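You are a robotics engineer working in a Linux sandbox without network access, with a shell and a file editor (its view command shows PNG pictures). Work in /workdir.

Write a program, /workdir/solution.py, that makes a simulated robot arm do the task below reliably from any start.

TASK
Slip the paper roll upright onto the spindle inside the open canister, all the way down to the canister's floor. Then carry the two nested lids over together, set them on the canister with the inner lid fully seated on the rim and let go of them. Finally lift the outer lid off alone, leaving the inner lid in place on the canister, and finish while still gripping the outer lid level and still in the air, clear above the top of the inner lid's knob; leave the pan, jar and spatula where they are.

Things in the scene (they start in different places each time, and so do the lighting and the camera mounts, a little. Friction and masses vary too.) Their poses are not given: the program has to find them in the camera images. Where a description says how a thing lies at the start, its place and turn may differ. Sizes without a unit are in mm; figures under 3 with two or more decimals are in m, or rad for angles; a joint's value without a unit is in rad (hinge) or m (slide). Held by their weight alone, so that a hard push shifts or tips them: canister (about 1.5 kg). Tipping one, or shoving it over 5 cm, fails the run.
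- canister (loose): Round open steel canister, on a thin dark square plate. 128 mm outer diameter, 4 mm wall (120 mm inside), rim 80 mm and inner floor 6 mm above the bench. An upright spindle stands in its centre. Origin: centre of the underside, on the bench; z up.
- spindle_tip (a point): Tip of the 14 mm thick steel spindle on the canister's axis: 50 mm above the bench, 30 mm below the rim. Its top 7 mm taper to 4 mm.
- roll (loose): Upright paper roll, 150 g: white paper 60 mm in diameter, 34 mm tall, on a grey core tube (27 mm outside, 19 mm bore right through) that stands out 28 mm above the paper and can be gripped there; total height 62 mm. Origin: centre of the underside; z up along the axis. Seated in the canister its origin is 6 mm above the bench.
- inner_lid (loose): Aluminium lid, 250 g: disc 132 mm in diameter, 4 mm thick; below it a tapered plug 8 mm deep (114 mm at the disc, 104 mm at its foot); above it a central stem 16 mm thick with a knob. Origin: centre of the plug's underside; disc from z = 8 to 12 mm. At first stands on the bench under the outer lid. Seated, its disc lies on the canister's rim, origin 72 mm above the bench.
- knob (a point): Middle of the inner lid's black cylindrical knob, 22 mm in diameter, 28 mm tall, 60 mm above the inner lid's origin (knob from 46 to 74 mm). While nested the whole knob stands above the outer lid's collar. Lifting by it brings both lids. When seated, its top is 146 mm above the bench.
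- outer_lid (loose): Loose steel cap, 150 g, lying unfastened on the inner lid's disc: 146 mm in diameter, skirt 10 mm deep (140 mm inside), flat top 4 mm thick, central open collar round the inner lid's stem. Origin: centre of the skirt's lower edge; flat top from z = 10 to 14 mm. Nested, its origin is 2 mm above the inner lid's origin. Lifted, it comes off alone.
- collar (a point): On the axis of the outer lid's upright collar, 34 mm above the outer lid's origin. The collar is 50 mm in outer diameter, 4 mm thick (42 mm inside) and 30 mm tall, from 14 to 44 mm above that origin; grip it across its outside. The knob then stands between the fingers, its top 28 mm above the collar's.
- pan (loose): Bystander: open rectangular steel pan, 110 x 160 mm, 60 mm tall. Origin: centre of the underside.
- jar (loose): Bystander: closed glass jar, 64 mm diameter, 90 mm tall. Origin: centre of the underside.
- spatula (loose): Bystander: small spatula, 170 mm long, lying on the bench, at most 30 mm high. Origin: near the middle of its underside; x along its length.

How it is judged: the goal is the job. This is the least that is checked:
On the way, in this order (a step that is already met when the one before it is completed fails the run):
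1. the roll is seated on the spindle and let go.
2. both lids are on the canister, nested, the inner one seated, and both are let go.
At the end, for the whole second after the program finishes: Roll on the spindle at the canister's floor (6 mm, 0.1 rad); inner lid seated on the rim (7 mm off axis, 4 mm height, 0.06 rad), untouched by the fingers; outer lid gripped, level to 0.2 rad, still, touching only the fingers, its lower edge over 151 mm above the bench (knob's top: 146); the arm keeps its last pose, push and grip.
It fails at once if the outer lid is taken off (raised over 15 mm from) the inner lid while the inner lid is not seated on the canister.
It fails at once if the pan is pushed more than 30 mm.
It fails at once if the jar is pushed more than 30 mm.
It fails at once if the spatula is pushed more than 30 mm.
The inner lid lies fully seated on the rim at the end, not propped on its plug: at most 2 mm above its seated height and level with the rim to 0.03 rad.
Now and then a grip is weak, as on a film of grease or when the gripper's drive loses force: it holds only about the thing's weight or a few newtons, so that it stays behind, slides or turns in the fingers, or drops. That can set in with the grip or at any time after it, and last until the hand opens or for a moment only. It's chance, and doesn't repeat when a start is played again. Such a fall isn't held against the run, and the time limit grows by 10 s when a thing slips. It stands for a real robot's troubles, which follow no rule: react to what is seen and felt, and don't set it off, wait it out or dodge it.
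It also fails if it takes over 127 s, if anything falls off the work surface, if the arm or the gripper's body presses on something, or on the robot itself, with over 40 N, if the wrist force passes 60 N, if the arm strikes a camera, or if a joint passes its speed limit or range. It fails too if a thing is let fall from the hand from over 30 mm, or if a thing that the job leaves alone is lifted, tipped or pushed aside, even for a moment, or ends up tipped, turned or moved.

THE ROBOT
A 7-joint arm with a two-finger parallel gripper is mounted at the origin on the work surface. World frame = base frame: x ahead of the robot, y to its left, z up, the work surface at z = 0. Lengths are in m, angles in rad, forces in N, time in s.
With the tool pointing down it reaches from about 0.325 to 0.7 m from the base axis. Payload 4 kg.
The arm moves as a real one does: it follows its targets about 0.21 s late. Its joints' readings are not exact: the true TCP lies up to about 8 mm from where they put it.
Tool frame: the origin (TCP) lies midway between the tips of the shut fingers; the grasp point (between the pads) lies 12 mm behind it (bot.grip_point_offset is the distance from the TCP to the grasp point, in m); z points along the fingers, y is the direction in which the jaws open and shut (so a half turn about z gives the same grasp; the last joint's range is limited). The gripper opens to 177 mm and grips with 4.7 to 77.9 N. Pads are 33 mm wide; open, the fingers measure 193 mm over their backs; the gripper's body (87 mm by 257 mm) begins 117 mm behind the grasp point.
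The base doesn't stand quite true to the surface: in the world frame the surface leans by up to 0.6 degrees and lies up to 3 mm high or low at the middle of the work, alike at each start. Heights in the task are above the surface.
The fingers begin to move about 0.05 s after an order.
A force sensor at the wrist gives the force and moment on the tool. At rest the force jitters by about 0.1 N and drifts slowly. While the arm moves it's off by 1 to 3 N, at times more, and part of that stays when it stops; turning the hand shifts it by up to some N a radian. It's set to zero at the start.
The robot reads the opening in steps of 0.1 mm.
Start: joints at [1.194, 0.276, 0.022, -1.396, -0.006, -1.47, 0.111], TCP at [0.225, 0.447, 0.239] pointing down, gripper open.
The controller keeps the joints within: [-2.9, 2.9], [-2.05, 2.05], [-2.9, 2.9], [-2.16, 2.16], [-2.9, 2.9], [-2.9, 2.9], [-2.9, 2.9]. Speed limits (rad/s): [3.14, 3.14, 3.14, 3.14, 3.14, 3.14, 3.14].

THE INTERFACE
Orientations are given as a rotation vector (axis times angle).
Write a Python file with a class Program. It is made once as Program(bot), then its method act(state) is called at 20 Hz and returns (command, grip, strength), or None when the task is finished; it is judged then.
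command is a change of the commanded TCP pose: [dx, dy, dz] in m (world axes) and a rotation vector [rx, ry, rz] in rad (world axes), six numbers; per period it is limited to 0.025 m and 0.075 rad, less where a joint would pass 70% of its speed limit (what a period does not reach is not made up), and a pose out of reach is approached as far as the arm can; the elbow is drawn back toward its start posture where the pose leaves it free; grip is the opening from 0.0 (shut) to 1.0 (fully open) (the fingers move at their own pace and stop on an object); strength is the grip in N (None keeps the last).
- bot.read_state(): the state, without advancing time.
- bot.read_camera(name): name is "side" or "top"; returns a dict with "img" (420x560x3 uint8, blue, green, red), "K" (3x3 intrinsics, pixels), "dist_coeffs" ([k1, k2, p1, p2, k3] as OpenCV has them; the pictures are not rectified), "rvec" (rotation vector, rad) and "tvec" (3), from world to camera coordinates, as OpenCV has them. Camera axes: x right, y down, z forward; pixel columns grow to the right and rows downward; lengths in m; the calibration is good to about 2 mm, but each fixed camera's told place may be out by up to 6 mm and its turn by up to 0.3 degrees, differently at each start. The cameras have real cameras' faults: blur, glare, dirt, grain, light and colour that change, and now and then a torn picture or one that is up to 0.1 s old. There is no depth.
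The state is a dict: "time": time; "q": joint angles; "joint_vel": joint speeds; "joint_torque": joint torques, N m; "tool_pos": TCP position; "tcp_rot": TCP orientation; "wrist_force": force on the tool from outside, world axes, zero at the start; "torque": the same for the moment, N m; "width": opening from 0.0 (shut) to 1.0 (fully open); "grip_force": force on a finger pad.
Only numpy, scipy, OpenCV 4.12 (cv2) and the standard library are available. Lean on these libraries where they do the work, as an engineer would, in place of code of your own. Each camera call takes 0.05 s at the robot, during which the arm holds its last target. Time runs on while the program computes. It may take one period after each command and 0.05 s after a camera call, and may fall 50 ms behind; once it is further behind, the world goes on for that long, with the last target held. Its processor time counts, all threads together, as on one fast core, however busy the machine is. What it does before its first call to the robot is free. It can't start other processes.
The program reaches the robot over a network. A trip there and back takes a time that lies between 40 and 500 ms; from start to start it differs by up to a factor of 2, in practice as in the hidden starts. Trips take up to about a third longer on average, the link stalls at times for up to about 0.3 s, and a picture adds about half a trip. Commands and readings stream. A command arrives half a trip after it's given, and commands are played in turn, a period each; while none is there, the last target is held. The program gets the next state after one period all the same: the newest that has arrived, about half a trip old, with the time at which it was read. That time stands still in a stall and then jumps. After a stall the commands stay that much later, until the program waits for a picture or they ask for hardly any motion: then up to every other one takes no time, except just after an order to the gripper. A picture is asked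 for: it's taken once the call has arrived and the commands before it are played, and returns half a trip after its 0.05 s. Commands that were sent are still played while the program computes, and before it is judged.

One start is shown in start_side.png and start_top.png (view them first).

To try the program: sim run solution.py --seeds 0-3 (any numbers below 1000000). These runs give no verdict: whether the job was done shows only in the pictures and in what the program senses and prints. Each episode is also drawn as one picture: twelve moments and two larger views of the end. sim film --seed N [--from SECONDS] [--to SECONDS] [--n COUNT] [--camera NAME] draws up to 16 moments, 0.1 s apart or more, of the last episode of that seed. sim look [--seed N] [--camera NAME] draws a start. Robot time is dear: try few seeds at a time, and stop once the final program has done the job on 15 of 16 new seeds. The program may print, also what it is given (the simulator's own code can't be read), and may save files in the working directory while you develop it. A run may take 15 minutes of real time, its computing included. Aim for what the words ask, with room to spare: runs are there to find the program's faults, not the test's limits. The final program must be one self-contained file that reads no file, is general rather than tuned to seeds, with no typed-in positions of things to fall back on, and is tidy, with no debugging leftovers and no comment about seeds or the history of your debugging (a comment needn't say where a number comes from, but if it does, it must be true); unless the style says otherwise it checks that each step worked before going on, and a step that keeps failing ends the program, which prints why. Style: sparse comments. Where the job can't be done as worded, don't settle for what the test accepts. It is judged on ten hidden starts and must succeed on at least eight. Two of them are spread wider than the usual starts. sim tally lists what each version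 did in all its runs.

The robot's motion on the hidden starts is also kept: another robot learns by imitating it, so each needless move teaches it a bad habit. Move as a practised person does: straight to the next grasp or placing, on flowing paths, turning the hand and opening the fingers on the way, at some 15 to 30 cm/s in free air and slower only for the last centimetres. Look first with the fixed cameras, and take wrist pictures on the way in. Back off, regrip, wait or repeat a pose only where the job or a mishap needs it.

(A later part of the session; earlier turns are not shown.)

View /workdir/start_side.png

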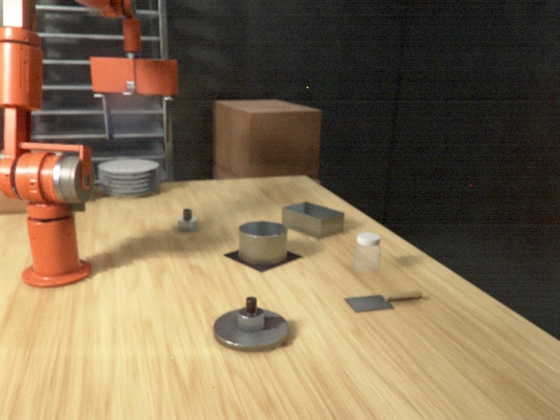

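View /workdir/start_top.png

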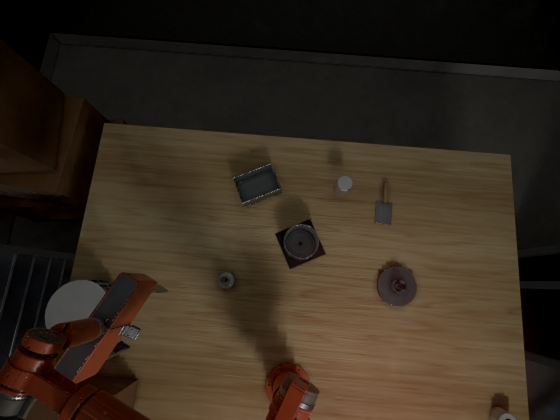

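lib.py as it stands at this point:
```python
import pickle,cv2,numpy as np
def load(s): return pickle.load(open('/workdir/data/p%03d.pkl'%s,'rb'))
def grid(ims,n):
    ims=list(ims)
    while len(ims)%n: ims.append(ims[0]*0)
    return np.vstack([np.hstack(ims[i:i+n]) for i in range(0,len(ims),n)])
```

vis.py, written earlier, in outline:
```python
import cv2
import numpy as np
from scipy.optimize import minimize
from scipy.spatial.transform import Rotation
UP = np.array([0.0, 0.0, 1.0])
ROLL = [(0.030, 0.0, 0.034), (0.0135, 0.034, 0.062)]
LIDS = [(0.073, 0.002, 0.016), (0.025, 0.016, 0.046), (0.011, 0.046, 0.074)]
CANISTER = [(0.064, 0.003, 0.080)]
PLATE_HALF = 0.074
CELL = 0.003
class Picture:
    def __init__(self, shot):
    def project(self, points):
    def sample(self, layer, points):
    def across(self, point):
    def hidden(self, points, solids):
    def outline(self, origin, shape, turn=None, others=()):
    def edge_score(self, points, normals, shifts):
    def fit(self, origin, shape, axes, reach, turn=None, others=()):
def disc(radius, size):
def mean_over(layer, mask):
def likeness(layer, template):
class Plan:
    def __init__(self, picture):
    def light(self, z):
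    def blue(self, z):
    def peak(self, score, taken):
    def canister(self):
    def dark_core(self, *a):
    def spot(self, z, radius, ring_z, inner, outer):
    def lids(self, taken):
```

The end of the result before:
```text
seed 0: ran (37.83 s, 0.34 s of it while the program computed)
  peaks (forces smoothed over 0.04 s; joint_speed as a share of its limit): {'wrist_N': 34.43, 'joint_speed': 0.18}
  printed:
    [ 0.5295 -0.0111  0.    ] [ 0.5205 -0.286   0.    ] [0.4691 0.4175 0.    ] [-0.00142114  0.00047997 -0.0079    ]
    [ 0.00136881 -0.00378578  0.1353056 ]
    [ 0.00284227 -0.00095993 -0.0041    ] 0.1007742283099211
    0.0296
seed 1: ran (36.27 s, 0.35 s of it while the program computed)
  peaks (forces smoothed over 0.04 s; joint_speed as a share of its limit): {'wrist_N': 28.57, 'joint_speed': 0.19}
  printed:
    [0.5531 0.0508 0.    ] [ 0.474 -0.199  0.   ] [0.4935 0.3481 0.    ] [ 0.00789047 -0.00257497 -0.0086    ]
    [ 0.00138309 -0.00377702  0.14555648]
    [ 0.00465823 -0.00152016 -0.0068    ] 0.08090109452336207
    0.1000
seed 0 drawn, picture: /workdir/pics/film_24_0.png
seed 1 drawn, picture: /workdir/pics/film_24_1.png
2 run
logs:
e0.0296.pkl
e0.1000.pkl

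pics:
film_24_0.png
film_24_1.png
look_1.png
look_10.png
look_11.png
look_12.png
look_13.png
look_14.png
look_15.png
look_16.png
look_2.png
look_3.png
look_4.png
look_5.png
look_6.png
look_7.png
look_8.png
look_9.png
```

View /workdir/pics/film_24_0.png

```bash
cd /workdir; python3 - <<'E'
from lib import *
from vis import *
np.set_printoptions(precision=2,suppress=True,linewidth=200)
ims=[]
for f in ('0.0296','0.1000'):
  log,pics=pickle.load(open('logs/e%s.pkl'%f,'rb'))
  for tag,c,st in pics[2:]:
    p=Picture(c); u=np.round(p.project(st['tool_pos'])).astype(int)
    im=cv2.getRectSubPix(c['img'],(100,100),(float(u[0]),float(u[1]))); im=cv2.resize(np.clip(im*(240/np.percentile(im,99)),0,255).astype('u1'),None,fx=3,fy=3,interpolation=cv2.INTER_CUBIC); cv2.circle(im,(150,150),2,(0,255,0)); cv2.putText(im,tag,(5,15),0,.6,(255,0,0)); ims.append(im)
  if f=='0.0296':
   last=''
   for i,(tag,cmd,gap,st) in enumerate(log):
    if tag!=last: k=0
    last=tag;k+=1
    if (tag in('insert','seat') and i%3==0) or (tag.startswith('close') and k<16) or i%5==0: print(tag,'%.2f'%st['time'],cmd*1e3,(st['tool_pos']-cmd)*1e3,st['wrist_force'],st['torque']*1e3,'%.1f %.1f'%(st['width']*177,st['grip_force']))
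cv2.imwrite('m1.png',grid(ims,7))
E
```

View /workdir/m1.png

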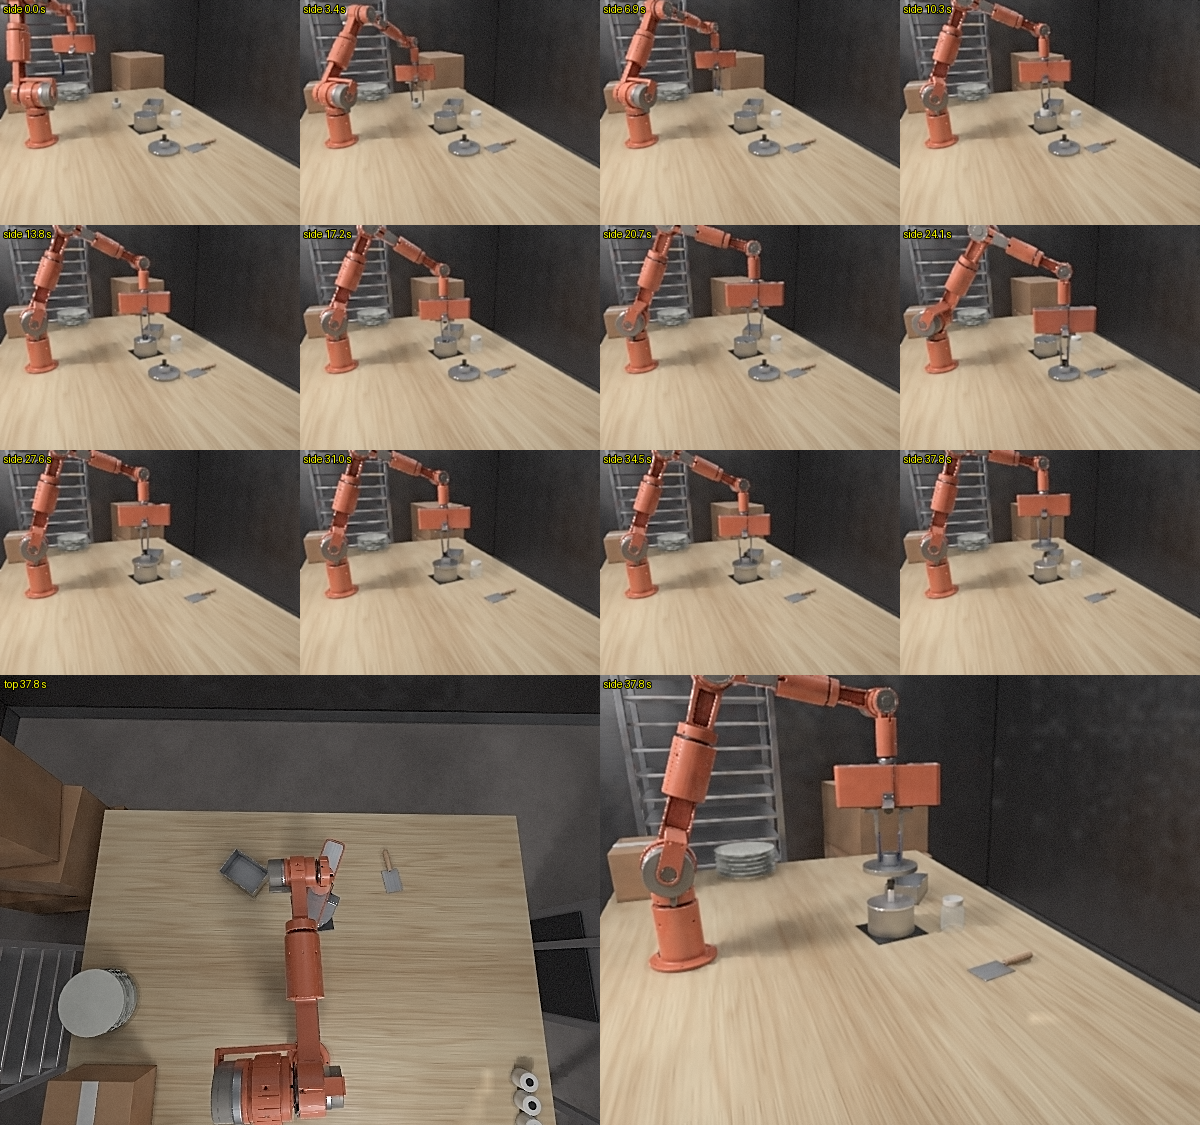

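```text
toroll 0.00 [223.13 448.83 235.72] [-1.33  0.17  0.46] [0. 0. 0.] [-1.36 -0.88 -2.04] 177.0 0.0
toroll 1.31 [255.39 444.74 224.44] [-33.57   4.32  11.79] [ 0.07 -0.12  0.1 ] [-4.01 -3.81  3.46] 177.0 0.0
toroll 1.56 [319.88 436.57 201.9 ] [-95.04  11.41  34.54] [-1.6   0.49  0.37] [ 20.49 103.57   3.4 ] 145.6 0.0
toroll 1.78 [385.28 428.28 178.84] [-130.48   14.62   48.76] [-2.28  0.74 -0.02] [21.46 83.34  1.61] 100.9 0.0
toroll 2.08 [445.02 420.7  144.3 ] [-119.68   13.85   59.29] [-0.39  0.11 -0.9 ] [ 5.94 21.28  2.96] 70.2 0.0
toroll 2.32 [468.39 417.74  87.56] [-91.07   9.14  97.54] [-0.8   0.99  1.49] [-17.7    9.05   0.94] 70.0 0.0
toroll 2.54 [468.39 417.74  48.09] [-37.3    2.8  108.81] [-1.81 -0.05  0.56] [8.48 7.87 2.79] 70.0 0.0
toroll 2.78 [468.39 417.74  40.  ] [ 0.91 -1.55 69.89] [ 1.17  0.27 -1.26] [  4.9  -25.01  -0.47] 70.0 0.0
toroll 3.04 [468.39 417.74  40.  ] [ 6.18 -2.32 22.94] [-0.47  0.47  0.29] [25.32 13.04  1.85] 70.0 0.0
close 3.23 [468.39 417.74  40.  ] [ 4.53 -2.34  7.52] [-0.75 -0.42 -0.07] [ 0.81 50.51  2.65] 70.0 0.0
close 4.22 [468.39 417.74  40.  ] [ 2.83 -2.3   2.33] [-0.78  0.36 -0.09] [17.35 43.36  1.57] 70.0 0.0
close 4.27 [468.39 417.74  40.  ] [ 2.83 -2.29  2.34] [-0.88  0.32 -0.18] [11.15 45.38  5.82] 70.0 0.0
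close 4.33 [468.39 417.74  40.  ] [ 2.83 -2.29  2.33] [-0.93  0.3  -0.33] [12.37 40.49  9.7 ] 70.0 0.0
close 4.37 [468.39 417.74  40.  ] [ 2.83 -2.3   2.33] [-0.88  0.35 -0.26] [15.05 48.19 -1.69] 70.0 0.0
close 4.42 [468.39 417.74  40.  ] [ 2.82 -2.29  2.33] [-0.85  0.4  -0.21] [11.95 41.05  2.58] 70.0 0.0
close 4.48 [468.39 417.74  40.  ] [ 2.84 -2.31  2.33] [-0.9   0.34 -0.23] [14.29 46.45  3.93] 69.7 0.0
close 4.52 [468.39 417.74  40.  ] [ 2.82 -2.3   2.33] [-0.93  0.31 -0.29] [16.01 50.8   3.81] 66.8 0.0
close 4.54 [468.39 417.74  40.  ] [ 2.82 -2.32  2.33] [-0.91  0.36 -0.21] [14.48 38.66  5.61] 63.2 0.0
close 4.59 [468.39 417.74  40.  ] [ 2.86 -2.36  2.31] [-0.73  0.26 -0.26] [10.03 45.1  -1.29] 54.6 0.0
close 4.68 [468.39 417.74  40.  ] [ 1.24 -3.25  2.16] [-4.68 -1.65  1.86] [-158.04  675.44   11.39] 37.0 0.6
close 4.73 [468.39 417.74  40.  ] [ 1.27 -3.04  2.06] [-1.65  0.36  0.31] [ 59.95 278.4    2.29] 27.1 0.4
close 4.78 [468.39 417.74  40.  ] [ 1.7  -2.94  2.06] [-1.39 -0.03  0.64] [ 34.38 277.23  11.67] 25.8 20.0
close 4.83 [468.39 417.74  40.  ] [ 1.73 -2.91  2.07] [-1.74 -0.09  0.37] [-41.56 361.51   9.44] 25.8 20.0
close 4.89 [468.39 417.74  40.  ] [ 1.83 -2.89  2.05] [-2.11 -0.25  1.57] [-74.26 516.42  33.07] 25.8 20.0
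close 4.98 [468.39 417.74  40.  ] [ 1.85 -2.89  2.03] [-2.97 -0.67  3.45] [-179.    731.49   38.64] 25.8 20.0
close 5.23 [468.39 417.74  40.  ] [ 1.87 -2.88  2.  ] [-4.69 -1.83  7.59] [-421.81 1165.74   45.49] 25.8 20.0
carry 5.89 [468.39 417.74  43.9 ] [ 1.91 -2.85 -1.96] [-7.56 -3.64 14.7 ] [-856.84 1867.87   52.71] 25.8 20.1
carry 6.17 [468.39 417.74  87.54] [  1.92  -2.84 -45.6 ] [-7.7  -3.81 15.25] [-902.67 1921.59   53.97] 25.8 20.1
carry 6.41 [471.16 398.09 144.13] [  -0.83   16.73 -101.44] [-0.78  0.29 -3.41] [21.21 37.73  3.67] 25.8 20.0
carry 6.67 [479.98 335.52 155.  ] [ -8.94  79.36 -73.09] [-0.73  0.18 -2.03] [36.37 64.48  3.34] 25.8 20.0
carry 6.92 [489.6  267.25 155.  ] [-14.94 131.96 -21.17] [-1.65  1.32 -0.56] [104.33  38.17   3.77] 25.8 20.0
carry 7.18 [499.22 198.98 155.  ] [-16.24 143.6    1.04] [-1.29  0.96 -0.92] [ 5.31 53.72  2.55] 25.8 20.0
carry 7.43 [508.84 130.7  155.  ] [-16.66 144.18   3.23] [-0.98  0.93 -1.73] [ 0.   31.96  2.52] 25.8 20.0
carry 7.65 [518.46  62.43 155.  ] [-18.15 153.85   3.51] [-1.59 -0.49 -2.07] [-25.68  38.32   5.73] 25.8 20.0
carry 7.92 [527.19   0.47 150.65] [-17.04 144.53   7.86] [-1.16  1.54 -0.84] [-2.38 42.63  8.  ] 25.8 20.0
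carry 8.19 [528.79 -10.86 122.92] [-8.48 83.45 35.68] [-0.8   1.21 -1.69] [19.08 17.45  7.26] 25.8 20.0
carry 8.43 [528.79 -10.86 115.  ] [-2.38 22.24 41.03] [-0.78 -2.07 -1.09] [-196.85   38.     -2.49] 25.8 20.0
carry 8.68 [528.79 -10.86 115.  ] [ 3.72 -1.02 18.3 ] [-0.61 -0.47 -2.82] [-17.04  45.09   3.79] 25.8 20.0
align 9.88 [527.93 -10.57 111.36] [ 3.51 -2.59  5.37] [-0.73 -0.09 -1.92] [-3.27 42.89  6.95] 25.8 20.0
align 10.11 [525.24  -9.66 100.  ] [ 6.21 -3.5  16.73] [-0.88  0.01 -1.76] [ 0.65 39.43  8.46] 25.8 20.0
align 10.36 [525.24  -9.66 100.  ] [ 5.3  -3.09 12.44] [-0.74 -0.33 -1.57] [ 6.92 42.56  3.3 ] 25.8 20.0
insert 10.61 [525.24  -9.66  99.5 ] [ 3.41 -2.28  5.74] [-0.67 -0.04 -1.8 ] [14.33 48.55  0.65] 25.8 20.0
insert 11.19 [525.24  -9.66  98.5 ] [ 2.82 -2.27  3.9 ] [-0.94  0.28 -1.93] [10.67 49.03  4.94] 25.8 20.0
insert 11.31 [525.24  -9.66  97.  ] [ 2.81 -2.27  5.35] [-0.99  0.19 -2.04] [ 4.58 46.21  9.07] 25.8 20.0
insert 11.49 [525.24  -9.66  95.5 ] [ 2.81 -2.26  6.63] [-1.    0.28 -2.18] [ 7.59 47.46  6.41] 25.8 20.0
insert 11.59 [525.24  -9.66  94.5 ] [ 2.82 -2.26  7.03] [-0.88  0.45 -1.68] [16.05 43.25  1.8 ] 25.8 20.0
insert 11.61 [525.24  -9.66  94.  ] [ 2.82 -2.26  7.4 ] [-1.03  0.23 -1.74] [19.   54.99  2.52] 25.8 20.0
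insert 11.78 [525.24  -9.66  92.5 ] [ 2.79 -2.27  7.37] [-0.41  0.01 -1.77] [11.78 35.99  4.22] 25.8 20.0
insert 11.83 [525.24  -9.66  92.  ] [ 2.78 -2.27  7.4 ] [-0.73  0.11 -2.01] [ 4.83 38.37  6.13] 25.8 20.0
insert 11.93 [525.24  -9.66  91.  ] [ 2.79 -2.27  7.62] [-0.34  0.08 -1.72] [10.67 32.05 -3.52] 25.8 20.0
insert 12.08 [525.24  -9.66  89.5 ] [ 2.79 -2.28  7.65] [-0.57  0.21 -1.86] [ 6.02 39.84  5.27] 25.8 20.0
insert 12.24 [525.24  -9.66  88.  ] [ 2.8  -2.26  7.59] [-0.75  0.45 -1.83] [ 9.09 44.47 -0.32] 25.8 20.0
insert 12.33 [525.24  -9.66  87.  ] [ 2.79 -2.27  7.67] [-0.83  0.64 -1.45] [18.25 51.68  2.58] 25.8 20.0
insert 12.38 [525.24  -9.66  86.5 ] [ 2.79 -2.27  7.77] [-1.04  0.48 -1.72] [15.17 55.18 -3.55] 25.8 20.0
insert 12.54 [525.24  -9.66  85.  ] [ 2.8  -2.27  7.61] [-0.58  0.45 -1.7 ] [14.32 39.07  1.52] 25.8 20.0
insert 12.59 [525.24  -9.66  84.5 ] [ 2.8  -2.27  7.61] [-0.7   0.58 -1.78] [19.33 39.85 -2.01] 25.8 20.0
insert 12.68 [525.24  -9.66  83.5 ] [ 2.8  -2.27  7.76] [-0.77  0.21 -1.91] [12.59 43.96 -1.46] 25.8 20.0
insert 12.85 [525.24  -9.66  82.  ] [ 2.79 -2.27  7.52] [-0.75  0.29 -1.64] [18.05 40.71  3.95] 25.8 20.0
insert 12.93 [525.24  -9.66  80.5 ] [ 2.8  -2.26  8.19] [-0.7   0.05 -1.71] [ 0.59 43.44  3.2 ] 25.8 20.0
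insert 13.07 [525.24  -9.66  79.5 ] [ 2.8  -2.28  7.77] [-0.3   0.27 -1.67] [13.6  33.05  5.14] 25.8 20.0
insert 13.12 [525.24  -9.66  79.  ] [ 2.8  -2.27  7.77] [-0.76  0.2  -1.42] [13.7  42.58  9.26] 25.8 20.0
insert 13.29 [525.24  -9.66  77.5 ] [ 2.8  -2.28  7.6 ] [-0.84 -0.11 -2.01] [-1.79 45.42  4.3 ] 25.8 20.0
insert 13.34 [525.24  -9.66  77.  ] [ 2.8  -2.26  7.6 ] [-1.07  0.07 -1.67] [ 6.   61.14  6.93] 25.8 20.0
insert 13.43 [525.24  -9.66  76.  ] [ 2.8  -2.26  7.7 ] [-1.34  0.47 -1.55] [14.48 56.86  9.76] 25.8 20.0
insert 13.56 [525.24  -9.66  74.5 ] [ 2.8  -2.27  7.93] [-1.06  0.33 -1.81] [12.62 53.02  6.79] 25.8 20.0
insert 13.73 [525.24  -9.66  73.  ] [ 2.82 -2.22  7.69] [-0.56  0.28 -1.81] [24.38 29.89  5.52] 25.8 20.0
insert 13.82 [525.24  -9.66  72.  ] [ 2.82 -2.22  7.93] [-0.7  0.1 -1.8] [31.98 30.8   2.5 ] 25.8 20.0
insert 13.86 [525.24  -9.66  71.5 ] [ 2.82 -2.21  8.03] [-0.91  0.35 -1.6 ] [39.1  34.04  5.45] 25.8 20.0
insert 14.03 [525.24  -9.66  70.  ] [ 2.82 -2.21  7.92] [-1.01  0.44 -1.77] [55.65 27.67 -0.97] 25.8 20.0
insert 14.09 [525.24  -9.66  69.5 ] [ 2.82 -2.22  7.77] [-1.08  0.56 -1.57] [60.6  33.1   5.81] 25.8 20.0
insert 14.19 [525.24  -9.66  68.5 ] [ 2.82 -2.22  7.77] [-0.78  0.33 -1.62] [57.93 26.65  4.49] 25.8 20.0
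insert 14.30 [525.24  -9.66  67.  ] [ 2.82 -2.21  8.18] [-0.81  0.56 -1.63] [74.55 36.29 14.92] 25.8 20.0
insert 14.47 [525.24  -9.66  65.5 ] [ 2.81 -2.2   7.94] [-0.6   0.29 -1.64] [72.86 15.86  6.03] 25.8 20.0
insert 14.59 [525.24  -9.66  64.5 ] [ 2.83 -2.2   7.78] [-0.7   0.45 -1.94] [85.72 10.3   9.4 ] 25.8 20.0
insert 14.64 [525.24  -9.66  64.  ] [ 2.82 -2.21  7.78] [-0.68  0.19 -2.02] [91.26 15.11  5.8 ] 25.8 20.0
insert 14.79 [525.24  -9.66  62.5 ] [ 2.83 -2.2   7.78] [-0.56  0.51 -1.72] [114.95   0.67   5.57] 25.8 20.0
insert 14.82 [525.24  -9.66  62.  ] [ 2.82 -2.2   8.03] [-0.71  0.6  -1.61] [111.48   3.2    4.66] 25.8 20.0
insert 14.95 [525.24  -9.66  61.  ] [ 2.84 -2.2   7.75] [-0.68  0.53 -1.81] [122.35   7.92   7.85] 25.8 20.0
insert 15.09 [525.24  -9.66  59.5 ] [ 2.91 -2.21  7.85] [-0.95  0.75 -1.42] [128.03  12.83  -0.12] 25.8 20.0
insert 15.24 [525.24  -9.66  58.  ] [ 2.96 -2.23  7.86] [-0.49  0.7  -1.63] [132.87  10.57   1.75] 25.8 20.0
insert 15.31 [525.24  -9.66  57.  ] [ 2.96 -2.22  8.19] [-0.75  0.42 -1.74] [120.8   -2.35   7.36] 25.8 20.0
insert 15.36 [525.24  -9.66  56.5 ] [ 2.95 -2.22  8.19] [-0.56  0.36 -1.86] [131.94   1.7    2.8 ] 25.8 20.0
insert 15.53 [525.24  -9.66  55.  ] [ 2.97 -2.21  7.94] [-0.87  0.41 -1.84] [146.31   9.23  12.5 ] 25.8 20.0
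insert 15.60 [525.24  -9.66  54.5 ] [ 2.96 -2.2   7.77] [-0.42  0.3  -1.62] [153.67   0.34   2.75] 25.8 20.0
insert 15.70 [525.24  -9.66  53.5 ] [ 2.96 -2.2   7.77] [-0.29  0.94 -1.54] [170.82  -1.29  -5.59] 25.8 20.0
insert 15.81 [525.24  -9.66  52.  ] [ 2.96 -2.19  8.19] [-0.58  0.83 -1.68] [181.46   2.92   1.39] 25.8 20.0
insert 15.99 [525.24  -9.66  50.5 ] [ 2.96 -2.18  7.85] [-0.88  1.12 -1.53] [208.14   7.75   2.75] 25.8 20.0
insert 16.08 [525.24  -9.66  49.5 ] [ 2.96 -2.18  7.93] [-0.4   0.96 -1.66] [215.1    9.66   5.65] 25.8 20.0
insert 16.14 [525.24  -9.66  49.  ] [ 2.97 -2.18  7.85] [-0.61  1.05 -1.65] [218.72  13.29   4.91] 25.8 20.0
insert 16.29 [525.24  -9.66  47.5 ] [ 2.96 -2.16  7.86] [-0.69  0.82 -1.48] [229.76  17.28   9.27] 25.8 20.0
insert 16.34 [525.24  -9.66  47.  ] [ 2.97 -2.17  7.86] [-0.79  0.78 -1.34] [235.59  26.9   10.32] 25.8 20.0
insert 16.40 [525.24  -9.66  46.  ] [ 2.96 -2.17  8.27] [-1.18  0.77 -1.48] [242.39  19.77  10.36] 25.8 20.0
insert 16.59 [525.24  -9.66  44.5 ] [ 2.97 -2.15  7.86] [-0.7   1.13 -1.75] [278.82   9.33   3.28] 25.8 20.0
insert 16.75 [525.24  -9.66  43.  ] [ 2.97 -2.14  7.81] [-0.89  1.48 -1.59] [303.82  25.33   7.62] 25.8 20.0
insert 16.80 [525.24  -9.66  42.  ] [ 2.96 -2.14  8.32] [-0.52  1.35 -1.71] [304.62  11.97   6.62] 25.8 20.0
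insert 16.85 [525.24  -9.66  41.5 ] [ 2.97 -2.13  8.33] [-0.58  1.33 -1.37] [314.42  20.03   7.31] 25.8 20.0
insert 17.04 [525.24  -9.66  40.  ] [ 2.96 -2.13  7.93] [-0.7   1.12 -0.98] [350.19  20.85  11.12] 25.8 20.0
insert 17.09 [525.24  -9.66  39.5 ] [ 2.97 -2.12  7.94] [-0.53  1.42 -0.91] [361.43  21.76  10.04] 25.8 20.0
insert 17.18 [525.24  -9.66  38.5 ] [ 2.97 -2.11  8.02] [-0.85  1.61 -1.48] [375.75  22.89  10.21] 25.8 20.0
insert 17.34 [525.24  -9.66  37.  ] [ 2.97 -2.09  7.94] [-0.61  1.34 -1.67] [398.58  11.26  13.75] 25.8 20.0
insert 17.48 [525.24  -9.66  37.  ] [ 3.11 -2.03  7.64] [-0.64  2.18  6.61] [691.06 134.25   9.37] 25.8 20.0
insert 17.58 [525.24  -9.66  37.  ] [ 3.19 -1.99  7.55] [-1.64  2.73 12.06] [836.87 430.27  23.28] 25.8 20.1
insert 17.64 [525.24  -9.66  37.  ] [ 3.22 -1.99  7.51] [-2.57  3.03 15.53] [941.51 702.71  31.16] 25.8 20.1
insert 17.77 [525.24  -9.66  37.  ] [ 3.23 -2.    7.45] [-4.94  3.7  22.93] [1133.   1248.4    34.02] 25.8 20.1
insert 17.82 [525.24  -9.66  37.  ] [ 3.24 -1.99  7.43] [-5.55  3.86 25.13] [1182.16 1405.46   40.18] 25.8 20.2
insert 17.92 [525.24  -9.66  37.  ] [ 3.24 -2.01  7.42] [-6.18  4.43 27.3 ] [1299.36 1590.69   42.96] 25.8 20.2
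insert 18.08 [525.24  -9.66  37.  ] [ 3.24 -2.01  7.4 ] [-6.46  4.49 28.54] [1340.38 1699.28   41.43] 25.8 20.2
insert 18.24 [525.24  -9.66  37.  ] [ 3.24 -2.01  7.4 ] [-6.58  4.47 28.87] [1352.13 1726.51   41.06] 25.8 20.2
insert 18.33 [525.24  -9.66  37.  ] [ 3.25 -2.01  7.4 ] [-6.54  4.43 29.  ] [1354.03 1730.22   32.92] 25.8 20.2
open 18.58 [525.24  -9.66  37.  ] [ 3.24 -2.01  7.39] [-6.79  4.18 29.63] [1286.52 1777.79   31.02] 25.8 20.2
open 18.81 [525.24  -9.66  37.  ] [ 2.6  -3.46  3.12] [-0.42  0.7   0.12] [-3.34 37.89  0.43] 38.1 0.0
open 19.07 [525.24  -9.66  37.  ] [ 2.17 -3.03  2.13] [-0.48 -0.42 -0.17] [-16.34  26.87   4.74] 49.9 0.0
tolid 19.35 [525.24  -9.66  61.82] [  2.52  -2.76 -22.71] [-0.79  0.14 -0.38] [18.54 32.32  3.  ] 50.0 0.0
tolid 19.59 [525.08 -17.85 122.25] [  2.7    5.55 -83.15] [-0.48  0.31 -0.27] [18.62 10.52  3.25] 50.0 0.0
tolid 19.84 [523.97 -73.61 140.46] [  2.2   62.01 -77.77] [-1.56 -0.41 -1.73] [25.   25.37 -0.29] 50.0 0.0
tolid 20.09 [ 522.6  -143.34  140.97] [  5.17 122.6  -25.75] [-0.01  0.06  0.3 ] [57.06 31.14  4.52] 50.0 0.0
tolid 20.30 [ 521.22 -213.06  141.47] [  6.42 155.64  -4.98] [-0.42  1.29 -0.15] [59.69 21.95  1.82] 50.0 0.0
tolid 20.57 [ 520.02 -274.03  129.91] [  6.78 143.34  13.89] [-0.61  0.16  0.04] [24.7  46.42  2.36] 50.0 0.0
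tolid 20.83 [ 519.79 -285.76   78.97] [ 5.85 83.19 65.74] [-1.04  0.22  0.27] [19.26 24.22  8.77] 50.0 0.0
tolid 21.07 [ 519.79 -285.76   53.41] [ 2.73 19.77 81.25] [-0.17 -1.59  0.7 ] [-115.26   67.25  -11.14] 50.0 0.0
tolid 21.35 [ 519.79 -285.76   52.  ] [ 4.7  -1.69 37.19] [-0.64 -0.31  0.07] [-16.78  37.12   3.72] 50.0 0.0
tolid 21.59 [ 519.79 -285.76   52.  ] [ 2.91 -1.93  9.69] [-1.03  0.51 -0.86] [21.66 57.94  7.96] 50.0 0.0
close2 21.67 [ 519.79 -285.76   52.  ] [ 3.14 -1.82  6.43] [-0.7   0.6  -0.79] [15.1  24.72 -0.58] 50.0 0.0
close2 22.15 [ 519.79 -285.76   52.  ] [ 2.95 -1.98  2.34] [-0.87  0.37 -0.2 ] [13.09 39.5   6.09] 50.0 0.0
close2 22.15 [ 519.79 -285.76   52.  ] [ 2.95 -1.98  2.34] [-0.87  0.37 -0.2 ] [13.09 39.5   6.09] 50.0 0.0
close2 22.15 [ 519.79 -285.76   52.  ] [ 2.95 -1.98  2.34] [-0.87  0.37 -0.2 ] [13.09 39.5   6.09] 50.0 0.0
close2 22.29 [ 519.79 -285.76   52.  ] [ 2.79 -2.2   2.2 ] [-0.84  0.34 -0.18] [22.48 33.44 -1.95] 50.0 0.0
close2 22.34 [ 519.79 -285.76   52.  ] [ 2.76 -2.23  2.18] [-0.68  0.45 -0.14] [21.57 35.52  1.55] 50.0 0.0
close2 22.45 [ 519.79 -285.76   52.  ] [ 2.73 -2.26  2.15] [-0.74  0.46 -0.05] [22.24 39.68  6.37] 50.0 0.0
close2 22.50 [ 519.79 -285.76   52.  ] [ 2.73 -2.27  2.15] [-0.71  0.47 -0.11] [26.86 33.7   3.71] 50.0 0.0
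close2 22.54 [ 519.79 -285.76   52.  ] [ 2.72 -2.27  2.14] [-0.66  0.33 -0.1 ] [29.06 41.26  6.15] 48.6 0.0
close2 22.59 [ 519.79 -285.76   52.  ] [ 2.72 -2.26  2.12] [-0.76  0.42  0.09] [28.58 39.11  6.31] 42.0 0.0
close2 22.62 [ 519.79 -285.76   52.  ] [ 2.72 -2.25  2.09] [-0.75  0.29 -0.09] [24.26 34.18  3.77] 36.2 0.0
close2 22.68 [ 519.79 -285.76   52.  ] [ 2.69 -2.24  2.03] [-0.77  0.16 -0.18] [20.62 37.57  2.05] 26.7 0.0
close2 22.74 [ 519.79 -285.76   52.  ] [ 2.85 -2.29  1.97] [-0.56  0.24  0.3 ] [23.73 20.92 10.  ] 21.0 30.0
close2 22.78 [ 519.79 -285.76   52.  ] [ 2.84 -2.29  1.97] [-0.49  0.35  0.96] [52.5   8.81  2.37] 21.0 30.0
close2 22.83 [ 519.79 -285.76   52.  ] [ 2.85 -2.3   1.97] [-0.44  0.6   1.92] [76.23 -1.87 -0.72] 21.0 30.0
close2 23.05 [ 519.79 -285.76   52.  ] [ 2.84 -2.3   1.9 ] [-2.29  1.74  8.01] [445.37 397.56   9.96] 21.0 30.0
close2 23.30 [ 519.79 -285.76   52.  ] [ 2.85 -2.3   1.88] [-2.84  2.29  9.78] [588.45 559.88   8.27] 21.0 30.0
carry2 24.03 [ 519.79 -285.76   67.81] [  2.84  -2.31 -13.92] [-2.46  1.82  9.33] [512.57 446.32   7.05] 21.0 30.0
carry2 24.06 [ 519.83 -283.52  127.75] [  2.8   -4.54 -73.85] [-2.44  1.91  9.32] [516.73 443.61   4.96] 21.0 30.0
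carry2 24.50 [ 520.65 -242.16  165.66] [   1.7   -45.59 -111.52] [-0.24 -0.35 -5.14] [-62.62 -66.81   3.  ] 21.0 30.0
carry2 24.79 [ 522.02 -172.71  167.  ] [  -0.36 -114.66  -80.34] [-1.79 -0.76 -5.25] [-37.18  22.44   3.23] 21.0 30.0
carry2 25.01 [ 523.39 -103.15  167.  ] [  -2.05 -180.25  -31.57] [-1.97 -3.24 -4.03] [-327.45  125.12    4.73] 21.0 30.0
carry2 25.27 [524.73 -35.36 166.5 ] [   0.24 -195.19    0.71] [-0.49 -0.98 -3.21] [-91.12  28.17   7.15] 21.0 30.0
carry2 25.53 [525.24  -9.66 150.04] [   0.26 -148.47   20.53] [-0.21 -1.18 -5.3 ] [-50.07  45.6    4.71] 21.0 30.0
carry2 25.74 [525.24  -9.66 142.  ] [  1.71 -90.1   28.94] [-1.66  0.3  -3.76] [-47.59  68.45   9.92] 21.0 30.0
carry2 26.02 [525.24  -9.66 142.  ] [  3.07 -22.57  25.57] [-1.19  1.31 -3.72] [228.35  52.31   6.82] 21.0 30.0
seat 26.22 [525.24  -9.66 141.5 ] [ 3.43 -4.94 14.47] [-1.06  1.12 -5.25] [55.82 49.99 10.36] 21.0 30.0
seat 27.46 [525.24  -9.66 141.  ] [ 2.61 -2.29  3.21] [-0.71  0.09 -4.75] [-8.35 54.73 -0.15] 21.0 30.0
seat 27.56 [525.24  -9.66 140.  ] [ 2.62 -2.28  4.21] [-0.65  0.05 -4.71] [-17.35  55.24   1.26] 21.0 30.0
seat 27.71 [525.24  -9.66 138.5 ] [ 2.62 -2.29  5.71] [-0.76  0.18 -4.57] [-9.85 56.57  3.49] 21.0 30.0
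seat 27.86 [525.24  -9.66 137.  ] [ 2.97 -2.29  6.97] [-0.85  0.21 -4.58] [-5.96 62.97 -0.2 ] 21.0 30.0
seat 27.96 [525.24  -9.66 136.  ] [ 3.44 -2.23  7.53] [-0.72  0.12 -4.49] [-6.25 32.66 10.63] 21.0 30.0
seat 28.01 [525.24  -9.66 135.5 ] [ 3.41 -2.23  7.57] [-0.84  0.28 -4.51] [ 4.84 58.2   6.46] 21.0 30.0
seat 28.16 [525.24  -9.66 134.  ] [ 3.04 -2.24  7.51] [-0.62  0.37 -4.69] [-7.42 63.42  3.14] 21.0 30.0
seat 28.21 [525.24  -9.66 133.5 ] [ 2.98 -2.24  7.57] [-0.96  0.58 -4.66] [-3.49 63.06  2.83] 21.0 30.0
seat 28.31 [525.24  -9.66 132.5 ] [ 2.91 -2.25  7.66] [-0.9   0.34 -4.51] [-5.61 60.45  5.95] 21.0 30.0
seat 28.42 [525.24  -9.66 131.  ] [ 2.86 -2.25  8.11] [-0.96  0.31 -4.22] [-3.28 56.55  2.41] 21.0 30.0
seat 28.42 [525.24  -9.66 129.5 ] [ 2.86 -2.25  9.61] [-0.96  0.31 -4.22] [-3.28 56.55  2.41] 21.0 30.0
seat 28.67 [525.24  -9.66 128.5 ] [ 2.8  -2.25  8.11] [-0.34  0.46 -4.59] [ 4.62 44.13 -4.38] 21.0 30.0
seat 28.77 [525.24  -9.66 128.  ] [ 2.77 -2.25  7.87] [-0.68  0.45 -4.51] [ 4.03 55.86  4.12] 21.0 30.0
seat 28.88 [525.24  -9.66 126.5 ] [ 2.81 -2.26  9.02] [-0.94  0.43 -4.45] [ 2.69 65.19  0.72] 21.0 30.0
seat 28.93 [525.24  -9.66 126.  ] [ 2.84 -2.26  9.34] [-0.65  0.5  -4.37] [-1.28 51.58  4.74] 21.0 30.0
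seat 29.04 [525.24  -9.66 125.  ] [ 2.83 -2.27  9.65] [-0.75  0.38 -4.56] [-11.16  64.75   3.97] 21.0 30.0
seat 29.21 [525.24  -9.66 123.5 ] [ 2.8  -2.26  9.63] [-0.84 -0.12 -4.58] [-6.66 65.28  3.01] 21.0 30.0
seat 29.35 [525.24  -9.66 122.  ] [ 2.79 -2.27  9.75] [-0.77  0.36 -4.08] [-10.52  61.1    3.08] 21.0 30.0
seat 29.44 [525.24  -9.66 121.  ] [ 2.79 -2.26  9.84] [-0.73  0.3  -4.54] [-5.35 58.63  7.37] 21.0 30.0
seat 29.49 [525.24  -9.66 120.5 ] [ 2.79 -2.26  9.84] [-0.8   0.39 -4.59] [-11.31  59.76   5.73] 21.0 30.0
seat 29.65 [525.24  -9.66 119.  ] [ 2.83 -2.23  9.78] [-0.69  0.59 -4.24] [36.89 55.07 -1.65] 21.0 30.0
seat 29.72 [525.24  -9.66 119.  ] [ 2.97 -2.32  9.68] [-1.53  0.6   0.42] [123.2  322.89   4.18] 21.0 30.0
seat 29.81 [525.24  -9.66 119.  ] [ 3.27 -2.41  9.61] [-2.58  1.25  6.14] [208.59 574.34   8.  ] 21.0 30.0
seat 29.95 [525.24  -9.66 119.  ] [ 3.81 -2.55  9.53] [-3.89  1.32 13.03] [344.92 890.3    9.73] 21.0 30.1
seat 30.08 [525.24  -9.66 119.  ] [ 4.28 -2.71  9.45] [-4.77  1.19 19.12] [ 445.44 1160.27   14.55] 21.0 30.1
seat 30.15 [525.24  -9.66 119.  ] [ 4.43 -2.72  9.41] [-5.73  1.45 22.49] [ 523.63 1345.74   14.08] 21.0 30.2
seat 30.15 [525.24  -9.66 119.  ] [ 4.43 -2.72  9.41] [-5.73  1.45 22.49] [ 523.63 1345.74   14.08] 21.0 30.2
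seat 30.37 [525.24  -9.66 119.  ] [ 4.7  -2.82  9.33] [-7.69  2.06 30.36] [ 709.27 1876.6    15.05] 21.0 30.2
seat 30.42 [525.24  -9.66 119.  ] [ 4.72 -2.83  9.32] [-7.77  2.08 30.88] [ 726.12 1925.01   16.07] 21.0 30.3
seat 30.53 [525.24  -9.66 119.  ] [ 4.74 -2.83  9.31] [-8.    2.1  31.77] [ 746.86 1981.59   17.86] 21.0 30.3
open2 30.70 [525.24  -9.66 119.  ] [ 4.74 -2.83  9.3 ] [-8.01  2.22 32.32] [ 756.51 1969.73   22.91] 21.0 30.3
open2 30.96 [525.24  -9.66 119.  ] [ 4.74 -2.83  9.29] [-7.79  2.12 33.27] [ 782.67 1906.19   15.02] 21.0 30.3
open2 31.17 [525.24  -9.66 119.  ] [ 4.73 -2.83  9.28] [-7.54  2.21 33.75] [ 789.74 1852.7    11.54] 21.0 30.3
down 31.47 [525.24  -9.66 117.48] [ 3.23 -2.3   4.13] [-1.39  0.5   0.18] [17.08 68.23  2.41] 57.3 0.0
down 32.36 [525.24  -9.66  94.94] [ 2.85 -2.27 26.28] [-0.57  0.24  0.17] [15.2  35.43  3.19] 75.0 0.0
down 32.58 [525.24  -9.66  91.  ] [ 2.63 -2.37 27.9 ] [-0.77  0.07  0.9 ] [ 8.58 38.18  4.88] 75.0 0.0
close3 32.76 [525.24  -9.66  91.  ] [ 2.63 -2.24 15.54] [-0.84  0.04  0.9 ] [ 3.25 47.06  7.77] 75.0 0.0
close3 32.81 [525.24  -9.66  91.  ] [ 2.53 -2.23 11.89] [-0.88  0.08  0.02] [17.41 48.17  4.29] 75.0 0.0
close3 32.83 [525.24  -9.66  91.  ] [ 2.5  -2.22 10.26] [-0.93  0.15 -0.16] [21.5  51.61  4.67] 75.0 0.0
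close3 32.88 [525.24  -9.66  91.  ] [ 2.45 -2.22  7.53] [-0.51 -0.08 -0.49] [22.25 42.95  8.59] 75.0 0.0
close3 32.92 [525.24  -9.66  91.  ] [ 2.46 -2.24  6.18] [-0.78  0.16 -0.33] [10.92 51.98  8.56] 75.0 0.0
close3 32.97 [525.24  -9.66  91.  ] [ 2.54 -2.25  4.77] [-0.75  0.02 -0.23] [14.41 42.04  2.59] 75.0 0.0
close3 33.04 [525.24  -9.66  91.  ] [ 2.68 -2.26  3.58] [-0.72  0.42 -0.17] [17.74 40.4   2.87] 75.0 0.0
close3 33.08 [525.24  -9.66  91.  ] [ 2.73 -2.26  3.27] [-0.56  0.42  0.19] [18.06 37.06 -0.38] 75.0 0.0
close3 33.12 [525.24  -9.66  91.  ] [ 2.79 -2.28  2.97] [-0.73  0.6   0.09] [25.37 43.74  2.66] 70.6 0.0
close3 33.21 [525.24  -9.66  91.  ] [ 2.82 -2.27  2.67] [-0.43  0.5   0.16] [19.22 40.18  4.25] 56.5 0.0
close3 33.26 [525.24  -9.66  91.  ] [ 3.26 -2.23  2.63] [-0.38  0.79  1.22] [110.25  66.12   3.14] 48.7 30.1
close3 33.31 [525.24  -9.66  91.  ] [ 3.24 -2.24  2.61] [-0.29  0.5   0.83] [92.07 73.49  0.37] 48.7 30.0
close3 33.34 [525.24  -9.66  91.  ] [ 3.23 -2.24  2.6 ] [-0.18  0.41  0.92] [83.03 53.44 -6.4 ] 48.7 30.0
close3 33.39 [525.24  -9.66  91.  ] [ 3.23 -2.25  2.61] [-0.21  0.51  1.26] [61.72 45.68 -3.03] 48.7 30.0
close3 33.44 [525.24  -9.66  91.  ] [ 3.23 -2.23  2.6 ] [-0.07  0.43  1.54] [76.67 25.64  2.57] 48.7 30.0
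close3 33.61 [525.24  -9.66  91.  ] [ 3.23 -2.24  2.6 ] [-0.11  0.44  2.47] [112.39  38.13  -5.34] 48.7 30.0
close3 33.86 [525.24  -9.66  91.  ] [ 3.22 -2.24  2.57] [-0.18  0.51  3.93] [148.09  49.49  -4.38] 48.7 30.0
lift 34.39 [525.24  -9.66  99.2 ] [ 3.22 -2.24 -5.64] [-0.16  0.63  5.85] [200.25  47.82  -2.56] 48.7 30.0
lift 34.78 [525.24  -9.66 147.57] [  3.23  -2.24 -54.01] [-0.01  0.6   5.9 ] [204.15  58.22   0.41] 48.7 30.0
lift 34.98 [525.24  -9.66 183.48] [  1.71  -2.32 -89.55] [-0.53 -0.22 -2.99] [ -7.23 -16.14   2.51] 48.7 30.0
lift 35.28 [525.24  -9.66 191.  ] [  1.27  -2.01 -53.92] [-1.58  0.3  -0.67] [16.76 30.97  3.29] 48.7 30.0
lift 35.54 [525.24  -9.66 191.  ] [  1.63  -1.22 -14.74] [-0.87 -0.14 -1.03] [ 8.16 54.06  3.66] 48.7 30.0
lift 35.79 [525.24  -9.66 191.  ] [ 2.26 -1.85 -0.51] [-0.91  0.43 -1.58] [ 3.4  55.13 14.25] 48.7 30.0
```

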